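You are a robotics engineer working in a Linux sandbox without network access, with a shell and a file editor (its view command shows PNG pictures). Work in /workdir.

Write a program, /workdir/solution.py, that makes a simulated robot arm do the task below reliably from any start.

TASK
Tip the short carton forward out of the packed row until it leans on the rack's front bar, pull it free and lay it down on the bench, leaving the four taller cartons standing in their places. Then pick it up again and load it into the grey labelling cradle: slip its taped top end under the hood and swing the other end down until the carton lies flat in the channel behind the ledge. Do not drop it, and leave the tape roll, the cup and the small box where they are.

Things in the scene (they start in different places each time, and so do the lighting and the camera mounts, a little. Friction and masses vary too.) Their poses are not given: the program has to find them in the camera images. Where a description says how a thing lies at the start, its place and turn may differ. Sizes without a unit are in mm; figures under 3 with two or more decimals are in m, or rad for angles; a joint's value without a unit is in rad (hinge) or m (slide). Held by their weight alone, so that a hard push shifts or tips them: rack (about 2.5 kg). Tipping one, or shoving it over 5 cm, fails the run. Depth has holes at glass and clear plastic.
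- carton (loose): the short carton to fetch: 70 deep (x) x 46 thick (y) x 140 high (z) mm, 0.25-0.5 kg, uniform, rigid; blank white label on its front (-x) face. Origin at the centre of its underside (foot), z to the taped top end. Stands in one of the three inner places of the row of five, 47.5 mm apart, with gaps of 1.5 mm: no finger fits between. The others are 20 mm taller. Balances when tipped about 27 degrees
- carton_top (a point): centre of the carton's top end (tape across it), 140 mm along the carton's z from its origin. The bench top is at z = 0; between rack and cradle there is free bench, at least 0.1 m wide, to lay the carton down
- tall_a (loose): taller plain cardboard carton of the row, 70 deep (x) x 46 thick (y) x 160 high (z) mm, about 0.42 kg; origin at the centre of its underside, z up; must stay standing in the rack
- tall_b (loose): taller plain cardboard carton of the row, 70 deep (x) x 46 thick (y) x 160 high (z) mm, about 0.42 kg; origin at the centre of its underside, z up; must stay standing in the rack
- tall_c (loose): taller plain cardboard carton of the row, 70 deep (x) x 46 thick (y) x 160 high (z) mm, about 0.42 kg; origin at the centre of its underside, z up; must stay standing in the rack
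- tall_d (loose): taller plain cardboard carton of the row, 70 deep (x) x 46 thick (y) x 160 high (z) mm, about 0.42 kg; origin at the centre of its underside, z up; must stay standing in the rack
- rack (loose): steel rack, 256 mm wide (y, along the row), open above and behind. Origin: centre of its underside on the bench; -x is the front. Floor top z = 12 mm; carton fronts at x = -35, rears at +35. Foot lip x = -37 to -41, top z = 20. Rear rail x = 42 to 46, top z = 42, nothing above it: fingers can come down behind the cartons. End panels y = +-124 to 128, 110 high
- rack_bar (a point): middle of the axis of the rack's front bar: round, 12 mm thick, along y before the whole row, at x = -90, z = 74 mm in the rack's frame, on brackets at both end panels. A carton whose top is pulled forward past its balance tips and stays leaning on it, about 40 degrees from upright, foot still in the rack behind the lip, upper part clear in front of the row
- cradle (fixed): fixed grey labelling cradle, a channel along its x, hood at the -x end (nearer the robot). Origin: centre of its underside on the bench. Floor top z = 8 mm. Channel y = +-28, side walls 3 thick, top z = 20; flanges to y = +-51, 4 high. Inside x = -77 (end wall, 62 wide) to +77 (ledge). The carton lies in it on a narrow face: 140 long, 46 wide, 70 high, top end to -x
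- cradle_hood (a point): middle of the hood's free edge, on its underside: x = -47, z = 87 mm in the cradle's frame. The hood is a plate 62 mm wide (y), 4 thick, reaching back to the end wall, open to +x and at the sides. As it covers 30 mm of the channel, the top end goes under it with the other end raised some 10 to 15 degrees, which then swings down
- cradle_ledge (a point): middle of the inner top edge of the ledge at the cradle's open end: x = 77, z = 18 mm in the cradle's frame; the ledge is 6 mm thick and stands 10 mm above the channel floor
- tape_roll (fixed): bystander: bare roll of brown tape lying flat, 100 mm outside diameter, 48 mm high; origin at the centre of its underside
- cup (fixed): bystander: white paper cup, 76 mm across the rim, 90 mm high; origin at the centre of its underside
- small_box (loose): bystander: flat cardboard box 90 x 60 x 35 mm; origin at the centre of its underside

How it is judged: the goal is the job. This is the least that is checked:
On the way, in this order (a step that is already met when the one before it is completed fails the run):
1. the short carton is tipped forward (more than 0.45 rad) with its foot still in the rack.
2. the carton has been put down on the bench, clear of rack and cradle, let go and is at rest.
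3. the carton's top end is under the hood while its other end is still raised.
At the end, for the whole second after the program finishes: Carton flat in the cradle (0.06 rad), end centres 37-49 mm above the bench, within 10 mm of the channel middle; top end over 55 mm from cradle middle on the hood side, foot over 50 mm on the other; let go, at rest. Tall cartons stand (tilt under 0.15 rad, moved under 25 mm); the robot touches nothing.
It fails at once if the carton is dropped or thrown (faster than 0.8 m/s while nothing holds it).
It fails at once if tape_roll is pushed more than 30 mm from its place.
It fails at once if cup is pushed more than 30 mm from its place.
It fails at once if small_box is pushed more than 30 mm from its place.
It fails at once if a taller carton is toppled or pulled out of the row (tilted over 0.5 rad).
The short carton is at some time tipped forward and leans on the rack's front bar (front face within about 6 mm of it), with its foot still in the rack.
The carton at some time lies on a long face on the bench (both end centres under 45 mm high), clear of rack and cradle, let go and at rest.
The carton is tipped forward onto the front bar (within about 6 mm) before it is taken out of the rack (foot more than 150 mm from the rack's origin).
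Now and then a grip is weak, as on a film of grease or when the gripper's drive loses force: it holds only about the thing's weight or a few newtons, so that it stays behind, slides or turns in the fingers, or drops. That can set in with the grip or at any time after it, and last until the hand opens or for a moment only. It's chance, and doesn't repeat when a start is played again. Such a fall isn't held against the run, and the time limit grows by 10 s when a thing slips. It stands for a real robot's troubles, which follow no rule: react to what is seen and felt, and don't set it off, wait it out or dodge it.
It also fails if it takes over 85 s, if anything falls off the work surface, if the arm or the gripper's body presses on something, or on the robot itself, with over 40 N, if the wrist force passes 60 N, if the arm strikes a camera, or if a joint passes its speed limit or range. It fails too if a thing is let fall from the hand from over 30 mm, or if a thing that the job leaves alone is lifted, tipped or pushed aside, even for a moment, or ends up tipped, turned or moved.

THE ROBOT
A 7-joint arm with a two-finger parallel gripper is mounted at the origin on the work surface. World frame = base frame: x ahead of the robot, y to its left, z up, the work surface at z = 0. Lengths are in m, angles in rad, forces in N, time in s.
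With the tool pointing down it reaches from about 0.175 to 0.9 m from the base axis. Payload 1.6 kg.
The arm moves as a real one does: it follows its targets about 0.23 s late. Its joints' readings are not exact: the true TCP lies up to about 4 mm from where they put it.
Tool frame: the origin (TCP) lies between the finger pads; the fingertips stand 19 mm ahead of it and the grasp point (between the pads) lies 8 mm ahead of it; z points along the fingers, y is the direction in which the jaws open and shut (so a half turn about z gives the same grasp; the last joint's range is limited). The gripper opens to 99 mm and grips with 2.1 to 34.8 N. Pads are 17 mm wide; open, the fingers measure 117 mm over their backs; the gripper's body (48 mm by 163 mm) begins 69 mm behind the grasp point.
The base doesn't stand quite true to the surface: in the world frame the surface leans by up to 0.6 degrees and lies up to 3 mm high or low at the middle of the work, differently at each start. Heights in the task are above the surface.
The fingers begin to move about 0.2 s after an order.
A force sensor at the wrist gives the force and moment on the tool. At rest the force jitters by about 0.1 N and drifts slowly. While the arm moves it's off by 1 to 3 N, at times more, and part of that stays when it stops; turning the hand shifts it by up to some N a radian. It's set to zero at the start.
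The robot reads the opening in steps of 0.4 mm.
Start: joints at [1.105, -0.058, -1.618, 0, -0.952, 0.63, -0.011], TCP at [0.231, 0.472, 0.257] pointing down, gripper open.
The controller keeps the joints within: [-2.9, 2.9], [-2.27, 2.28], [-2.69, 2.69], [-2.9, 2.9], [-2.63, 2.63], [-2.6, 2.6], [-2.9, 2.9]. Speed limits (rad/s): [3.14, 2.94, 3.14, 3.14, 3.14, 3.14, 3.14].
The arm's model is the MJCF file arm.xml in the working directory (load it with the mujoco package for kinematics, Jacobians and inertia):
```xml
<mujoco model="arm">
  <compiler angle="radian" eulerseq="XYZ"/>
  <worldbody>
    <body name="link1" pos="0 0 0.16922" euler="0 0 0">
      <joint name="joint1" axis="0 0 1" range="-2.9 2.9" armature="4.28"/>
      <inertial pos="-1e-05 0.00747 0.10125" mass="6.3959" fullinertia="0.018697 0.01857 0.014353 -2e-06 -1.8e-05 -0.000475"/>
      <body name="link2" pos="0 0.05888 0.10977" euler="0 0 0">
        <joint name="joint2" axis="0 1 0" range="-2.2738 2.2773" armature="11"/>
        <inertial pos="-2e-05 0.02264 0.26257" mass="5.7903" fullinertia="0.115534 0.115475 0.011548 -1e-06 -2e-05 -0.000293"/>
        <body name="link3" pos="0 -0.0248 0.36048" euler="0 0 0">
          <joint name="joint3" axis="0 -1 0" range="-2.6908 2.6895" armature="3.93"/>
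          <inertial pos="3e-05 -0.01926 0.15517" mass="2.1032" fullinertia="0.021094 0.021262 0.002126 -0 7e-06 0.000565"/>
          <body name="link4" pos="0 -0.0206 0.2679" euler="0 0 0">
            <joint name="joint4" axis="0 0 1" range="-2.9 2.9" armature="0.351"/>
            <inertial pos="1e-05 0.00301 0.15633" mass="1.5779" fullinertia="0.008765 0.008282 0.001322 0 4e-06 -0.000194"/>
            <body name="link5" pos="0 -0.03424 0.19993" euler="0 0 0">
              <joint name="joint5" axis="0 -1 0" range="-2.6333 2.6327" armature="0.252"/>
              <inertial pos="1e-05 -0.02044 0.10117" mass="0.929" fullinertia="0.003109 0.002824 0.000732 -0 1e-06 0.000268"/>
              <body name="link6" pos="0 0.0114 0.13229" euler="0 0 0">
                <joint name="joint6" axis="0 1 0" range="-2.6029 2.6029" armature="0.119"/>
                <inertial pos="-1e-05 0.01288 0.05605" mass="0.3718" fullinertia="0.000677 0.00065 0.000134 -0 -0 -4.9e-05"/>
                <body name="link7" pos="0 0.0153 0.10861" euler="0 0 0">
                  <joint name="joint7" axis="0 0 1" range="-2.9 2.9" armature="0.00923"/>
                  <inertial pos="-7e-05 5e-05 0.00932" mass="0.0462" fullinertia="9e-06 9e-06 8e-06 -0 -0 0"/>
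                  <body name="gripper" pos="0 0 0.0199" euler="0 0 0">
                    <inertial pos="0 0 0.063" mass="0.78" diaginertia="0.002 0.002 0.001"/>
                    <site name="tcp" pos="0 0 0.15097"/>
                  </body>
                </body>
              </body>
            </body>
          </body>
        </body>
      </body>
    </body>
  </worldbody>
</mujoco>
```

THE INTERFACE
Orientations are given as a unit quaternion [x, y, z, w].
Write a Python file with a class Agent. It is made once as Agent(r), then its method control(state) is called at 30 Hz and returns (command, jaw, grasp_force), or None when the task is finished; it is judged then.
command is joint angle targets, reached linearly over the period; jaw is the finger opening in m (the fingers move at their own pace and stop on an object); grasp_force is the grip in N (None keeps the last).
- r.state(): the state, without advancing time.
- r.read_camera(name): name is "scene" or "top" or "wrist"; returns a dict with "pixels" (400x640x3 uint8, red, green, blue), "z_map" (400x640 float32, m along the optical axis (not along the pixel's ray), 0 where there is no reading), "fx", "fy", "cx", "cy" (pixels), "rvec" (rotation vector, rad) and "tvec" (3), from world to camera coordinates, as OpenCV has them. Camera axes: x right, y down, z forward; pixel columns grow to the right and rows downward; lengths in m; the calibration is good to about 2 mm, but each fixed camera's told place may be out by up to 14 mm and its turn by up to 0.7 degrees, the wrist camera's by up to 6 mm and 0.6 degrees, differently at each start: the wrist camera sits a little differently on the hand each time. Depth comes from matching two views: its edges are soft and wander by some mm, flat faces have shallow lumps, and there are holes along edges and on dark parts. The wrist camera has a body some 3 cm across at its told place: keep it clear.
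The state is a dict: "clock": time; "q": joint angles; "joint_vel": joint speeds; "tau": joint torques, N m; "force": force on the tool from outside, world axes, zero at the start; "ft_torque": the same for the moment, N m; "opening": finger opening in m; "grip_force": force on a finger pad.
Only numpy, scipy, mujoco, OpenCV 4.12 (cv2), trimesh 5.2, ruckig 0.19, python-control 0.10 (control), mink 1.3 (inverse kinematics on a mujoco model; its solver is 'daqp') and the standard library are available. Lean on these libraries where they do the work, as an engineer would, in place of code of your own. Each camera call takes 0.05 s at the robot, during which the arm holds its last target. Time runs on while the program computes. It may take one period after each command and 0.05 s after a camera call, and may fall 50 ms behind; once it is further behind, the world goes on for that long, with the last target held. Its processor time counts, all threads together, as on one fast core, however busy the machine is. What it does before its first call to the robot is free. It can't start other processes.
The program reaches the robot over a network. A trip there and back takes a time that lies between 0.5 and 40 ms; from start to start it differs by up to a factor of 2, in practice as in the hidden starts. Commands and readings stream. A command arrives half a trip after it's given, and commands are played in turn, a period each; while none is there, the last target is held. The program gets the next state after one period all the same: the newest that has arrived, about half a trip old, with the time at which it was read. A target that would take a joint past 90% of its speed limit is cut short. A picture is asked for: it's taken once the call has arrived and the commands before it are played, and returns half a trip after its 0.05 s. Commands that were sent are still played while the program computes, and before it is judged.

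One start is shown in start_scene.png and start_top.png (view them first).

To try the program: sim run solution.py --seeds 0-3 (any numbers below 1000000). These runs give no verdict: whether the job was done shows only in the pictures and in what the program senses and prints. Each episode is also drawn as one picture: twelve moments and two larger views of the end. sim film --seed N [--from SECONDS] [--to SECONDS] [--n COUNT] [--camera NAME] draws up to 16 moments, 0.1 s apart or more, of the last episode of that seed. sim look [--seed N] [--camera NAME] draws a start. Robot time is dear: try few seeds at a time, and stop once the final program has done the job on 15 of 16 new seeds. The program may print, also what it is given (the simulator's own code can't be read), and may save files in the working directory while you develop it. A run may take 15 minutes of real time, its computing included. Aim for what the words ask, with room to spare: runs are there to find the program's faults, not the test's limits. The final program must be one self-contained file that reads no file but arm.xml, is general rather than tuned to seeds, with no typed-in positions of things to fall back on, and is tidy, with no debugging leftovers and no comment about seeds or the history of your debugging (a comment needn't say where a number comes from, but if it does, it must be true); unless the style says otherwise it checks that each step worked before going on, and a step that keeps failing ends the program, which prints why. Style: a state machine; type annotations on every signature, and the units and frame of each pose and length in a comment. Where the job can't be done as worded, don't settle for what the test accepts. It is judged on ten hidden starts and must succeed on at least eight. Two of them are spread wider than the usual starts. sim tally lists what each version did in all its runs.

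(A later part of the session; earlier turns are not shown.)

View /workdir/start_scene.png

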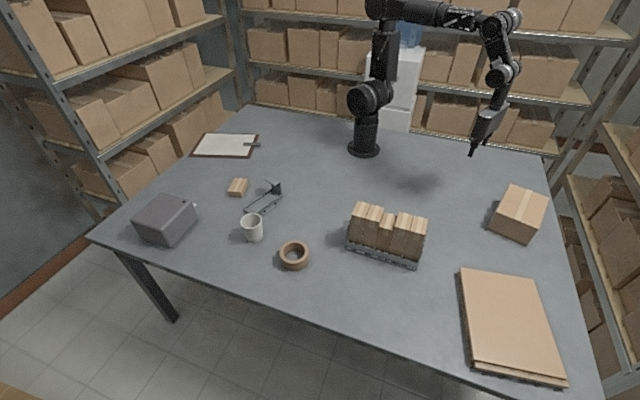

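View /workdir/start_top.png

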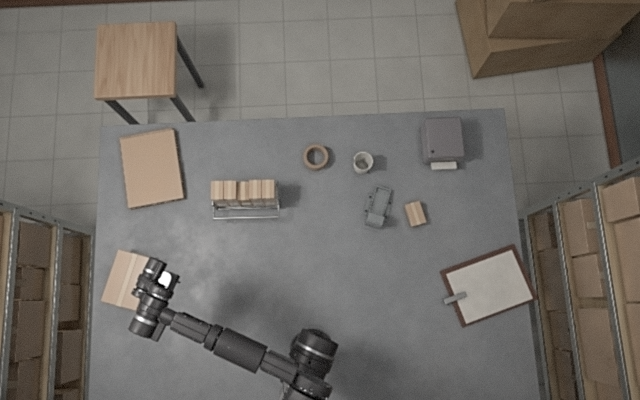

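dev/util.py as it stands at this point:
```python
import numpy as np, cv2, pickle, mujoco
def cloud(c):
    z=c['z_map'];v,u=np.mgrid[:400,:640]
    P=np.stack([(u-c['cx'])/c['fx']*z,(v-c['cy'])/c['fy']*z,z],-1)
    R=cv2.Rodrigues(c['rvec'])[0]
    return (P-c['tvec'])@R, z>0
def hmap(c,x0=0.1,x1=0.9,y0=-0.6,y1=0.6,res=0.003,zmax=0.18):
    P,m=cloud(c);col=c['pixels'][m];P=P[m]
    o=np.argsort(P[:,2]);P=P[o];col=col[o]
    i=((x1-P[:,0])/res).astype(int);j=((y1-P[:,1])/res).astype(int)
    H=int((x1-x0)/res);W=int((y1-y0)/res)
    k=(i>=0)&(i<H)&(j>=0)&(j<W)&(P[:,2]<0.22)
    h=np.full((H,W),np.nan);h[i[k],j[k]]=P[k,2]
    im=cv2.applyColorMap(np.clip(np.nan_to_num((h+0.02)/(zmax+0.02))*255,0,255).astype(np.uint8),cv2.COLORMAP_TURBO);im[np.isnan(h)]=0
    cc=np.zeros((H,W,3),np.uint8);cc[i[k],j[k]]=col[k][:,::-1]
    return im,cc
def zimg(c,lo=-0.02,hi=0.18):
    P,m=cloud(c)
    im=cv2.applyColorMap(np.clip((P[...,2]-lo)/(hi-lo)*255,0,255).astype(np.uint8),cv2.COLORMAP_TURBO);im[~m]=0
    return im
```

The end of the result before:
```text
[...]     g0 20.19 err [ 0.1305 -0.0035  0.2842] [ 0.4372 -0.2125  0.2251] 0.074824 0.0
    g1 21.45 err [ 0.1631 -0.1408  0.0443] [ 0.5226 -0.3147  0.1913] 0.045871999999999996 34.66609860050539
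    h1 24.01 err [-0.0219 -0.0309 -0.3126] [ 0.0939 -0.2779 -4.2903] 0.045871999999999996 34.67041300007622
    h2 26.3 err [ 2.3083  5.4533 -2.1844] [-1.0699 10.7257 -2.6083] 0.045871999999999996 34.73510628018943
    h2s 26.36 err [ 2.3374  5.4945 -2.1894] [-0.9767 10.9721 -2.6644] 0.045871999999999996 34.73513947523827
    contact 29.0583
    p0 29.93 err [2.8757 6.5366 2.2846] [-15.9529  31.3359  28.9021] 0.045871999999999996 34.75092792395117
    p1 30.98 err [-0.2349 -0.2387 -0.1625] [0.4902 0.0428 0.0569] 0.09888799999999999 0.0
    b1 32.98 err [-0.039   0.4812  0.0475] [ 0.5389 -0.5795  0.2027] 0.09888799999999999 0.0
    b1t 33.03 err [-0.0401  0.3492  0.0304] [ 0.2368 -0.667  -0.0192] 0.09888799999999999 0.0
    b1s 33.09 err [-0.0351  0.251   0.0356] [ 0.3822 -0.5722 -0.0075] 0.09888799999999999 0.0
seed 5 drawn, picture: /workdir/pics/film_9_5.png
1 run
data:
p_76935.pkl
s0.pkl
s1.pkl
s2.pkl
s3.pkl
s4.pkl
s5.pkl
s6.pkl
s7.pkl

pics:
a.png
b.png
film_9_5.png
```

View /workdir/pics/film_9_5.png

```bash
cd /workdir; cat > dev/v6.py <<'E'
from util import *
np.set_printoptions(precision=3,suppress=True,linewidth=200)
p,log=pickle.load(open('data/p_76935.pkl','rb'))
def sheet(ns,f):
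    ims=[np.vstack([p[n][0]['pixels'][...,::-1],zimg(p[n][0],*((-0.005,0.04) if n[0]=='c' else (-0.02,0.25)))]) for n in ns]
    cv2.imwrite(f,np.vstack([np.hstack(ims[i:i+3]) for i in range(0,len(ims),3)]))
sheet(['c1','c2','c3','r1','r2','r3'],'pics/a.png');sheet(['l1','l2','g1','h1','h2','b1'],'pics/b.png')
for st,q,T,Tm in log[::3]:
    if 10.5<st['clock']<13.3 or 21<st['clock']<30.5: print(round(st['clock'],2),st['force'].round(1),((Tm-T)[:3,3]*1000).round(1),q.round(2),round(st['opening'],3))
E
python dev/v6.py
```

View /workdir/pics/a.png

View /workdir/pics/b.png

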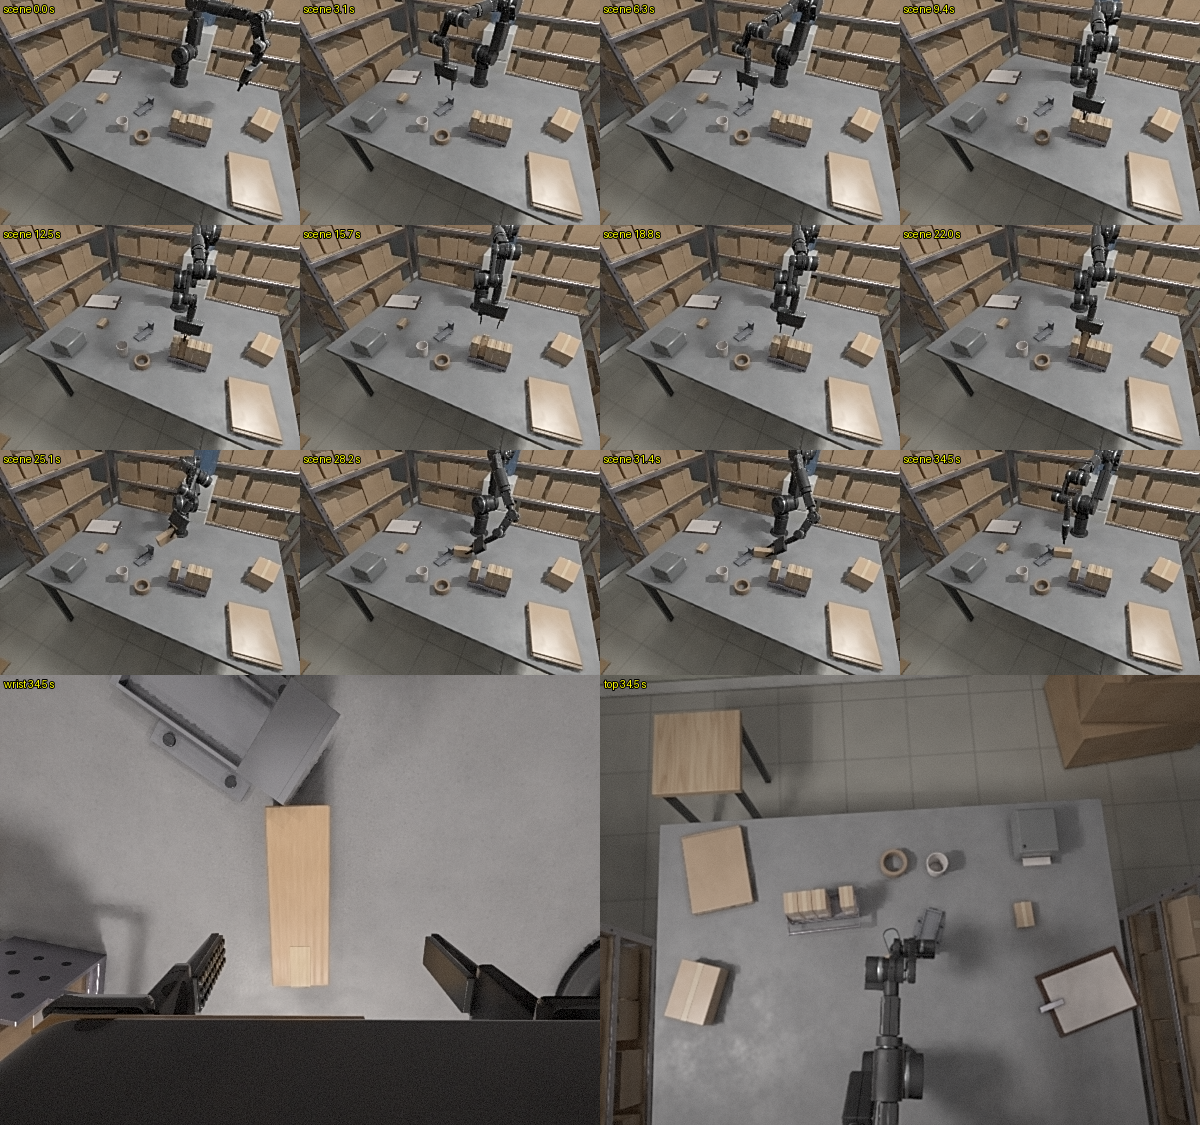

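```text
10.53 [-0.  -0.1  0.8] [ 0.5  0.2 20.3] [ 0.27  0.35 -1.31  0.   -0.89  0.59  0.22] 0.0
10.62 [ 0.7  0.4 -0.2] [ 0.5  0.2 24.3] [ 0.27  0.35 -1.32  0.   -0.89  0.58  0.22] 0.0
10.72 [1.1 0.2 0.1] [ 0.   0.1 25. ] [ 0.27  0.36 -1.33  0.   -0.88  0.57  0.22] 0.0
10.82 [ 0.8  0.4 -0.2] [-0.2 -0.  23.8] [ 0.27  0.37 -1.35  0.   -0.87  0.56  0.22] 0.0
10.93 [-0.3  0.1  0.2] [-0.2  0.  16.8] [ 0.27  0.37 -1.35  0.   -0.87  0.56  0.22] 0.0
11.03 [0.2 0.5 0.9] [ 0.1 -0.1  8.1] [ 0.27  0.37 -1.35  0.   -0.87  0.56  0.22] 0.0
11.12 [ 0.7 -0.2 -0.5] [4.2 0.1 2.6] [ 0.27  0.36 -1.36  0.   -0.87  0.55  0.22] 0.0
11.22 [ 0.9 -0.5 -0.3] [10.1  0.4  0.8] [ 0.27  0.34 -1.38  0.   -0.87  0.55  0.22] 0.0
11.32 [ 0.9 -0.2  0.1] [13.2 -0.  -2.2] [ 0.27  0.32 -1.4   0.   -0.87  0.55  0.23] 0.0
11.43 [-0.1 -0.1  0.5] [13.7 -0.1 -4.8] [ 0.27  0.31 -1.41  0.   -0.87  0.55  0.23] 0.0
11.53 [ 0.8 -0.2 -1.1] [14.   0.2 -5.5] [ 0.28  0.29 -1.43  0.   -0.87  0.55  0.23] 0.0
11.62 [ 1.7 -0.3  0. ] [14.8  0.5 -5.1] [ 0.28  0.28 -1.44  0.   -0.87  0.55  0.23] 0.0
11.72 [ 1.1 -0.4 -0. ] [15.1  0.7 -4.7] [ 0.28  0.26 -1.46  0.   -0.87  0.55  0.23] 0.0
11.82 [ 1.2 -0.9  1.3] [15.4  0.8 -4.2] [ 0.28  0.25 -1.47  0.   -0.88  0.55  0.24] 0.0
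11.93 [ 2.  -0.5  1.5] [15.5  0.8 -3.7] [ 0.29  0.23 -1.49  0.   -0.88  0.55  0.24] 0.0
12.03 [ 1.5 -0.3  2.5] [15.6  0.8 -3.2] [ 0.29  0.21 -1.5   0.   -0.88  0.55  0.24] 0.0
12.12 [ 2.1 -0.1  1.8] [15.3  0.7 -2.9] [ 0.29  0.2  -1.52  0.   -0.88  0.55  0.24] 0.0
12.22 [ 2.  -0.1  2.6] [15.2  0.7 -2.3] [ 0.29  0.18 -1.54  0.   -0.88  0.55  0.25] 0.0
12.32 [0.2 0.3 1.9] [15.1  0.7 -1.8] [ 0.29  0.17 -1.55  0.   -0.88  0.55  0.25] 0.0
12.43 [ 1.  -0.2  1. ] [14.9  0.6 -1.4] [ 0.3   0.15 -1.57  0.   -0.88  0.55  0.25] 0.0
12.53 [ 0.8 -0.6  0.2] [14.9  0.6 -0.8] [ 0.3   0.13 -1.59  0.   -0.88  0.54  0.25] 0.0
12.62 [ 0.6 -0.6  0.1] [14.8  0.6 -0.2] [ 0.3   0.12 -1.6   0.   -0.88  0.54  0.26] 0.0
12.72 [ 0.8 -0.1  0.3] [11.6  0.4  0.1] [ 0.3   0.11 -1.61  0.   -0.88  0.54  0.26] 0.0
12.82 [ 0.5 -0.1 -0.1] [5.9 0.1 0.1] [ 0.3   0.11 -1.61  0.   -0.87  0.54  0.26] 0.0
12.93 [ 0.5 -0.3  0.1] [ 1.9 -0.1  0.3] [ 0.3   0.11 -1.61  0.   -0.87  0.54  0.26] 0.0
13.03 [ 0.1 -0.   0. ] [ 0.9 -0.   0.5] [ 0.3   0.11 -1.61  0.   -0.87  0.54  0.26] 0.0
13.12 [ 0.3  0.1 -0.4] [ 0.5 -0.1  0. ] [ 0.3   0.11 -1.61  0.   -0.87  0.54  0.26] 0.0
13.22 [ 0.4 -0.1 -0.2] [ 0.2 -0.1 -0.3] [ 0.3   0.11 -1.61  0.   -0.87  0.54  0.26] 0.0
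21.09 [ 0.3 -0.2  0.2] [ 0.2 -0.1  0. ] [ 0.31  0.1  -1.73  0.   -0.83  0.49  0.27] 0.046
21.19 [ 0.4 -0.1  0.2] [ 0.1 -0.1  0. ] [ 0.31  0.1  -1.73  0.   -0.83  0.49  0.27] 0.046
21.29 [ 0.6 -0.3  0.3] [ 0.2 -0.2  0. ] [ 0.31  0.1  -1.73  0.   -0.83  0.49  0.27] 0.046
21.39 [ 0.5 -0.2  0.3] [ 0.2 -0.2 -0. ] [ 0.31  0.1  -1.73  0.   -0.83  0.49  0.27] 0.046
21.55 [ 0.5 -0.3  0.6] [ 1.  -0.1 -2.9] [ 0.31  0.1  -1.73  0.   -0.83  0.49  0.27] 0.046
21.65 [ 0.4 -0.  -0.1] [  3.3   0.  -10.1] [ 0.32  0.08 -1.73  0.   -0.84  0.49  0.27] 0.046
21.75 [ 1.9 -0.4 -3.8] [  7.4  -0.1 -15.5] [ 0.32  0.06 -1.73  0.   -0.84  0.5   0.27] 0.046
21.85 [ 1.4  0.7 -5. ] [  9.6  -0.5 -17.4] [ 0.32  0.05 -1.74  0.   -0.85  0.51  0.27] 0.046
21.95 [ 1.1 -0.9 -4.6] [ 11.4  -0.2 -17. ] [ 0.32  0.03 -1.75  0.   -0.86  0.51  0.28] 0.046
22.05 [ 0.6 -0.2 -3.7] [ 12.3   0.1 -16. ] [ 0.32  0.01 -1.75  0.   -0.86  0.52  0.28] 0.046
22.15 [ 0.9  0.4 -3.6] [ 12.6   0.3 -15.6] [ 0.33 -0.01 -1.76  0.   -0.87  0.53  0.28] 0.046
22.25 [ 0.7  0.1 -3.4] [ 12.7   0.4 -15.7] [ 0.33 -0.03 -1.76  0.   -0.87  0.53  0.28] 0.046
22.35 [ 0.4  0.5 -3.8] [ 12.7   0.5 -15.9] [ 0.33 -0.05 -1.77  0.   -0.88  0.54  0.29] 0.046
22.45 [-0.1  0.1 -4.4] [ 12.7   0.5 -16. ] [ 0.34 -0.06 -1.77  0.   -0.89  0.55  0.29] 0.046
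22.55 [ 0.4 -1.4 -4.4] [ 12.7   0.6 -16.1] [ 0.34 -0.08 -1.78  0.   -0.89  0.55  0.29] 0.046
22.65 [ 0.7  0.  -3.7] [ 12.7   0.6 -16.1] [ 0.34 -0.1  -1.78  0.   -0.9   0.56  0.29] 0.046
22.75 [ 1.  -0.2 -4.3] [ 12.8   0.6 -16.1] [ 0.34 -0.12 -1.78  0.   -0.91  0.57  0.3 ] 0.046
22.85 [-0.1 -0.2 -4.4] [ 12.7   0.6 -16.1] [ 0.35 -0.13 -1.79  0.   -0.91  0.57  0.3 ] 0.046
22.95 [ 0.   0.7 -4.8] [ 12.7   0.6 -16.1] [ 0.35 -0.15 -1.79  0.   -0.92  0.58  0.3 ] 0.046
23.05 [ 0.6 -0.1 -4.7] [ 12.7   0.6 -16.1] [ 0.35 -0.17 -1.79  0.   -0.93  0.59  0.31] 0.046
23.15 [-0.4  0.1 -4.7] [ 12.7   0.6 -16. ] [ 0.36 -0.18 -1.79  0.   -0.94  0.6   0.31] 0.046
23.25 [-0.7 -0.1 -4. ] [ 10.3   0.5 -13.1] [ 0.36 -0.19 -1.79  0.   -0.94  0.6   0.31] 0.046
23.35 [-0.1 -0.4 -4. ] [ 5.8  0.3 -7.1] [ 0.36 -0.19 -1.79  0.   -0.94  0.6   0.31] 0.046
23.45 [ 0.6 -0.2 -4.3] [ 2.7  0.3 -2.4] [ 0.36 -0.19 -1.79  0.   -0.94  0.6   0.31] 0.046
23.55 [-0.4  0.  -4.3] [ 1.3  0.2 -0.6] [ 0.36 -0.19 -1.79  0.   -0.94  0.6   0.31] 0.046
23.65 [-0.  -0.3 -4.7] [ 0.5  0.1 -0.6] [ 0.36 -0.19 -1.79  0.   -0.94  0.6   0.31] 0.046
23.75 [ 0.3 -0.5 -4.6] [ 0.1 -0.  -0.7] [ 0.36 -0.19 -1.79  0.   -0.94  0.6   0.31] 0.046
23.85 [ 0.5 -0.4 -4.7] [ 0.  -0.  -0.6] [ 0.36 -0.19 -1.79  0.   -0.94  0.6   0.31] 0.046
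23.95 [ 0.1 -0.3 -4.2] [ 0.  -0.  -0.4] [ 0.36 -0.19 -1.79 -0.   -0.94  0.6   0.31] 0.046
24.11 [ 0.5 -0.3 -4.5] [ 1.3  2.7 -0.1] [ 0.36 -0.2  -1.8  -0.   -0.94  0.6   0.32] 0.046
24.21 [ 0.5 -0.2 -4.3] [ 5.9 12.8 -0.2] [ 0.36 -0.25 -1.84 -0.02 -0.93  0.58  0.36] 0.046
24.31 [ 1.2  1.1 -4.3] [13.6 29.6 -0.7] [ 0.35 -0.33 -1.91 -0.06 -0.93  0.56  0.43] 0.046
24.41 [ 1.1  1.  -4.1] [22.8 48.7 -1.7] [ 0.36 -0.45 -2.01 -0.12 -0.92  0.53  0.53] 0.046
24.51 [ 0.8  0.4 -6.3] [29.7 63.6 -2. ] [ 0.37 -0.58 -2.11 -0.19 -0.91  0.52  0.65] 0.046
24.61 [ 1.8  1.4 -5. ] [32.9 70.8 -1.5] [ 0.38 -0.71 -2.21 -0.27 -0.92  0.51  0.78] 0.046
24.71 [ 0.8  0.5 -4.8] [33.3 73.4 -0.6] [ 0.41 -0.85 -2.3  -0.35 -0.92  0.51  0.92] 0.046
24.81 [ 0.3 -1.3 -4.5] [30.9 70.   3.3] [ 0.46 -0.96 -2.39 -0.45 -0.94  0.53  1.07] 0.046
24.91 [ 0.6 -0.2 -3.9] [16.9 41.1 23.2] [ 0.58 -0.9  -2.42 -0.56 -0.93  0.56  1.33] 0.046
25.01 [-1.3 -1.9 -2.9] [ 5.3 16.7 40.4] [ 0.67 -0.79 -2.44 -0.64 -0.93  0.59  1.57] 0.046
25.11 [ 1.2 -1.6 -2.1] [ 0.8  5.8 48.7] [ 0.73 -0.65 -2.42 -0.7  -0.93  0.6   1.79] 0.046
25.21 [ 0.8 -1.9 -3.6] [-0.7  2.7 49.3] [ 0.76 -0.49 -2.39 -0.72 -0.93  0.62  2.  ] 0.046
25.31 [ 1.  -0.7 -4.9] [-0.9  2.  44.5] [ 0.77 -0.35 -2.35 -0.73 -0.94  0.62  2.14] 0.046
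25.41 [-0.   2.1 -3.6] [-1.   1.8 34.6] [ 0.78 -0.26 -2.31 -0.74 -0.95  0.62  2.23] 0.046
25.51 [ 0.3  0.2 -5. ] [-1.   1.5 21.9] [ 0.78 -0.22 -2.3  -0.73 -0.96  0.62  2.27] 0.046
25.61 [-2.1  7.6 -2.8] [-0.5  2.2  9.1] [ 0.78 -0.21 -2.29 -0.73 -0.97  0.61  2.27] 0.046
25.71 [-1.7 11.9 -0.4] [0.7 4.  1.1] [ 0.78 -0.21 -2.29 -0.73 -0.97  0.61  2.27] 0.046
25.81 [-2.4 12.3 -0.7] [ 1.5  4.9 -1.7] [ 0.78 -0.21 -2.29 -0.73 -0.97  0.61  2.27] 0.046
25.91 [-1.7 11.5 -1.7] [ 2.   5.3 -2.2] [ 0.78 -0.21 -2.29 -0.73 -0.97  0.61  2.27] 0.046
26.01 [-1.  10.7 -2.4] [ 2.2  5.4 -2.1] [ 0.78 -0.21 -2.29 -0.73 -0.97  0.61  2.27] 0.046
26.11 [-1.2 10.7 -2.5] [ 2.3  5.5 -2.2] [ 0.78 -0.21 -2.29 -0.73 -0.97  0.61  2.27] 0.046
26.21 [-1.2 10.8 -2.3] [ 2.3  5.5 -2.2] [ 0.78 -0.21 -2.29 -0.73 -0.97  0.61  2.27] 0.046
26.43 [-0.9 10.8 -2.6] [ 2.3  5.5 -0.8] [ 0.78 -0.21 -2.29 -0.73 -0.97  0.61  2.28] 0.046
26.52 [-1.1 10.9 -2.4] [2.3 5.5 6.6] [ 0.78 -0.19 -2.3  -0.73 -0.96  0.6   2.29] 0.046
26.62 [-3.2 14.   0.4] [ 2.3  5.5 15.9] [ 0.77 -0.17 -2.3  -0.74 -0.95  0.59  2.31] 0.046
26.73 [-4.  11.   0.4] [ 2.4  5.7 22. ] [ 0.77 -0.15 -2.31 -0.74 -0.94  0.58  2.32] 0.046
26.82 [-4.  11.6  0.2] [ 2.4  5.9 24.1] [ 0.77 -0.12 -2.31 -0.74 -0.93  0.57  2.34] 0.046
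26.93 [-3.6 13.7  0.7] [ 2.3  6.1 24.3] [ 0.77 -0.1  -2.31 -0.74 -0.92  0.56  2.36] 0.046
27.02 [-3.1 14.  -0.1] [ 2.3  6.2 20.3] [ 0.77 -0.08 -2.31 -0.74 -0.91  0.56  2.37] 0.046
27.12 [-3.7 14.2  0.9] [ 2.3  6.4 11.2] [ 0.77 -0.08 -2.31 -0.74 -0.91  0.56  2.37] 0.046
27.23 [-3.9 16.3  1. ] [2.2 6.4 3.8] [ 0.77 -0.08 -2.31 -0.74 -0.91  0.56  2.37] 0.046
27.32 [-4.4 15.9  0.7] [2.1 6.4 0.3] [ 0.77 -0.08 -2.31 -0.74 -0.91  0.56  2.37] 0.046
27.43 [-4.4 15.3  0.7] [ 2.1  6.4 -0.8] [ 0.77 -0.08 -2.31 -0.74 -0.91  0.56  2.37] 0.046
27.52 [-4.6 15.1  0.8] [ 2.2  6.4 -1. ] [ 0.77 -0.08 -2.31 -0.74 -0.91  0.56  2.37] 0.046
27.62 [-4.4 14.8  0.8] [ 2.2  6.4 -1.2] [ 0.77 -0.08 -2.31 -0.74 -0.91  0.56  2.37] 0.046
27.73 [-4.7 15.3  0.7] [ 2.2  6.4 -0.3] [ 0.77 -0.08 -2.31 -0.74 -0.91  0.55  2.37] 0.046
27.82 [-5.  15.5  1.2] [2.2 6.5 1.1] [ 0.77 -0.07 -2.31 -0.74 -0.91  0.55  2.37] 0.046
27.93 [-4.3 15.1  0.7] [2.3 6.5 2.1] [ 0.77 -0.07 -2.31 -0.74 -0.91  0.55  2.38] 0.046
28.02 [-4.5 14.5  1.2] [2.3 6.5 2.5] [ 0.77 -0.06 -2.31 -0.74 -0.9   0.55  2.38] 0.046
28.12 [-4.6 14.7  0.9] [2.4 6.5 2.6] [ 0.77 -0.06 -2.31 -0.74 -0.9   0.55  2.38] 0.046
28.23 [-4.  15.   0.9] [2.4 6.5 2.6] [ 0.77 -0.06 -2.31 -0.74 -0.9   0.55  2.39] 0.046
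28.32 [-4.  14.8  0.8] [2.4 6.6 2.6] [ 0.77 -0.05 -2.31 -0.75 -0.9   0.55  2.39] 0.046
28.43 [-3.7 14.4  0.5] [2.5 6.5 2.7] [ 0.77 -0.05 -2.31 -0.75 -0.9   0.54  2.39] 0.046
28.52 [-4.4 14.8  0.6] [2.4 6.6 2.6] [ 0.77 -0.04 -2.31 -0.75 -0.9   0.54  2.39] 0.046
28.62 [-5.3 16.5  2.7] [2.5 6.6 2.7] [ 0.77 -0.04 -2.31 -0.75 -0.89  0.54  2.4 ] 0.046
28.73 [-4.3 14.4  0.8] [2.5 6.7 2.6] [ 0.77 -0.04 -2.31 -0.75 -0.89  0.54  2.4 ] 0.046
28.82 [-4.2 14.5  0.5] [2.5 6.7 2.6] [ 0.77 -0.03 -2.31 -0.75 -0.89  0.54  2.4 ] 0.046
28.93 [-4.3 14.1  0.6] [2.5 6.7 2.6] [ 0.77 -0.03 -2.31 -0.75 -0.89  0.54  2.4 ] 0.046
29.02 [-4.3 15.4  0.9] [2.5 6.7 2.6] [ 0.77 -0.02 -2.31 -0.75 -0.89  0.53  2.41] 0.046
29.12 [-10.6  25.8  17.5] [2.7 6.6 2.4] [ 0.77 -0.02 -2.31 -0.75 -0.89  0.53  2.41] 0.046
29.23 [-13.7  30.   24.6] [2.8 6.5 2.3] [ 0.77 -0.02 -2.31 -0.75 -0.89  0.53  2.41] 0.046
29.32 [-15.   31.1  27.6] [2.9 6.6 2.3] [ 0.77 -0.02 -2.31 -0.75 -0.89  0.53  2.41] 0.046
29.43 [-15.5  31.3  28.1] [2.8 6.6 2.3] [ 0.77 -0.02 -2.31 -0.75 -0.89  0.53  2.41] 0.046
29.52 [-15.4  31.4  28.4] [2.9 6.5 2.3] [ 0.77 -0.02 -2.31 -0.75 -0.89  0.53  2.41] 0.046
29.62 [-15.8  31.4  28.7] [2.9 6.5 2.3] [ 0.77 -0.02 -2.31 -0.75 -0.89  0.53  2.41] 0.046
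29.73 [-15.7  31.2  28.7] [2.9 6.6 2.3] [ 0.77 -0.02 -2.31 -0.75 -0.89  0.53  2.41] 0.046
29.82 [-15.9  31.3  28.6] [2.9 6.6 2.3] [ 0.77 -0.02 -2.31 -0.75 -0.89  0.53  2.41] 0.046
29.99 [-15.7  31.5  28.8] [2.9 6.5 2.3] [ 0.77 -0.02 -2.31 -0.75 -0.89  0.53  2.41] 0.046
30.09 [-15.8  31.6  28.7] [2.9 6.6 2.3] [ 0.77 -0.02 -2.31 -0.75 -0.89  0.53  2.41] 0.046
30.19 [-0.1  0.2 -0.3] [2.7 4.5 1.9] [ 0.77 -0.02 -2.31 -0.75 -0.89  0.53  2.41] 0.053
30.29 [0.3 0.2 0.4] [0.7 1.4 0.6] [ 0.77 -0.02 -2.31 -0.75 -0.89  0.53  2.41] 0.077
30.39 [0.1 0.5 0. ] [0.2 0.6 0.1] [ 0.77 -0.02 -2.31 -0.75 -0.89  0.53  2.41] 0.096
30.49 [ 0.4 -0.1 -0. ] [ 0.   0.2 -0.1] [ 0.77 -0.02 -2.31 -0.75 -0.89  0.53  2.41] 0.099
```

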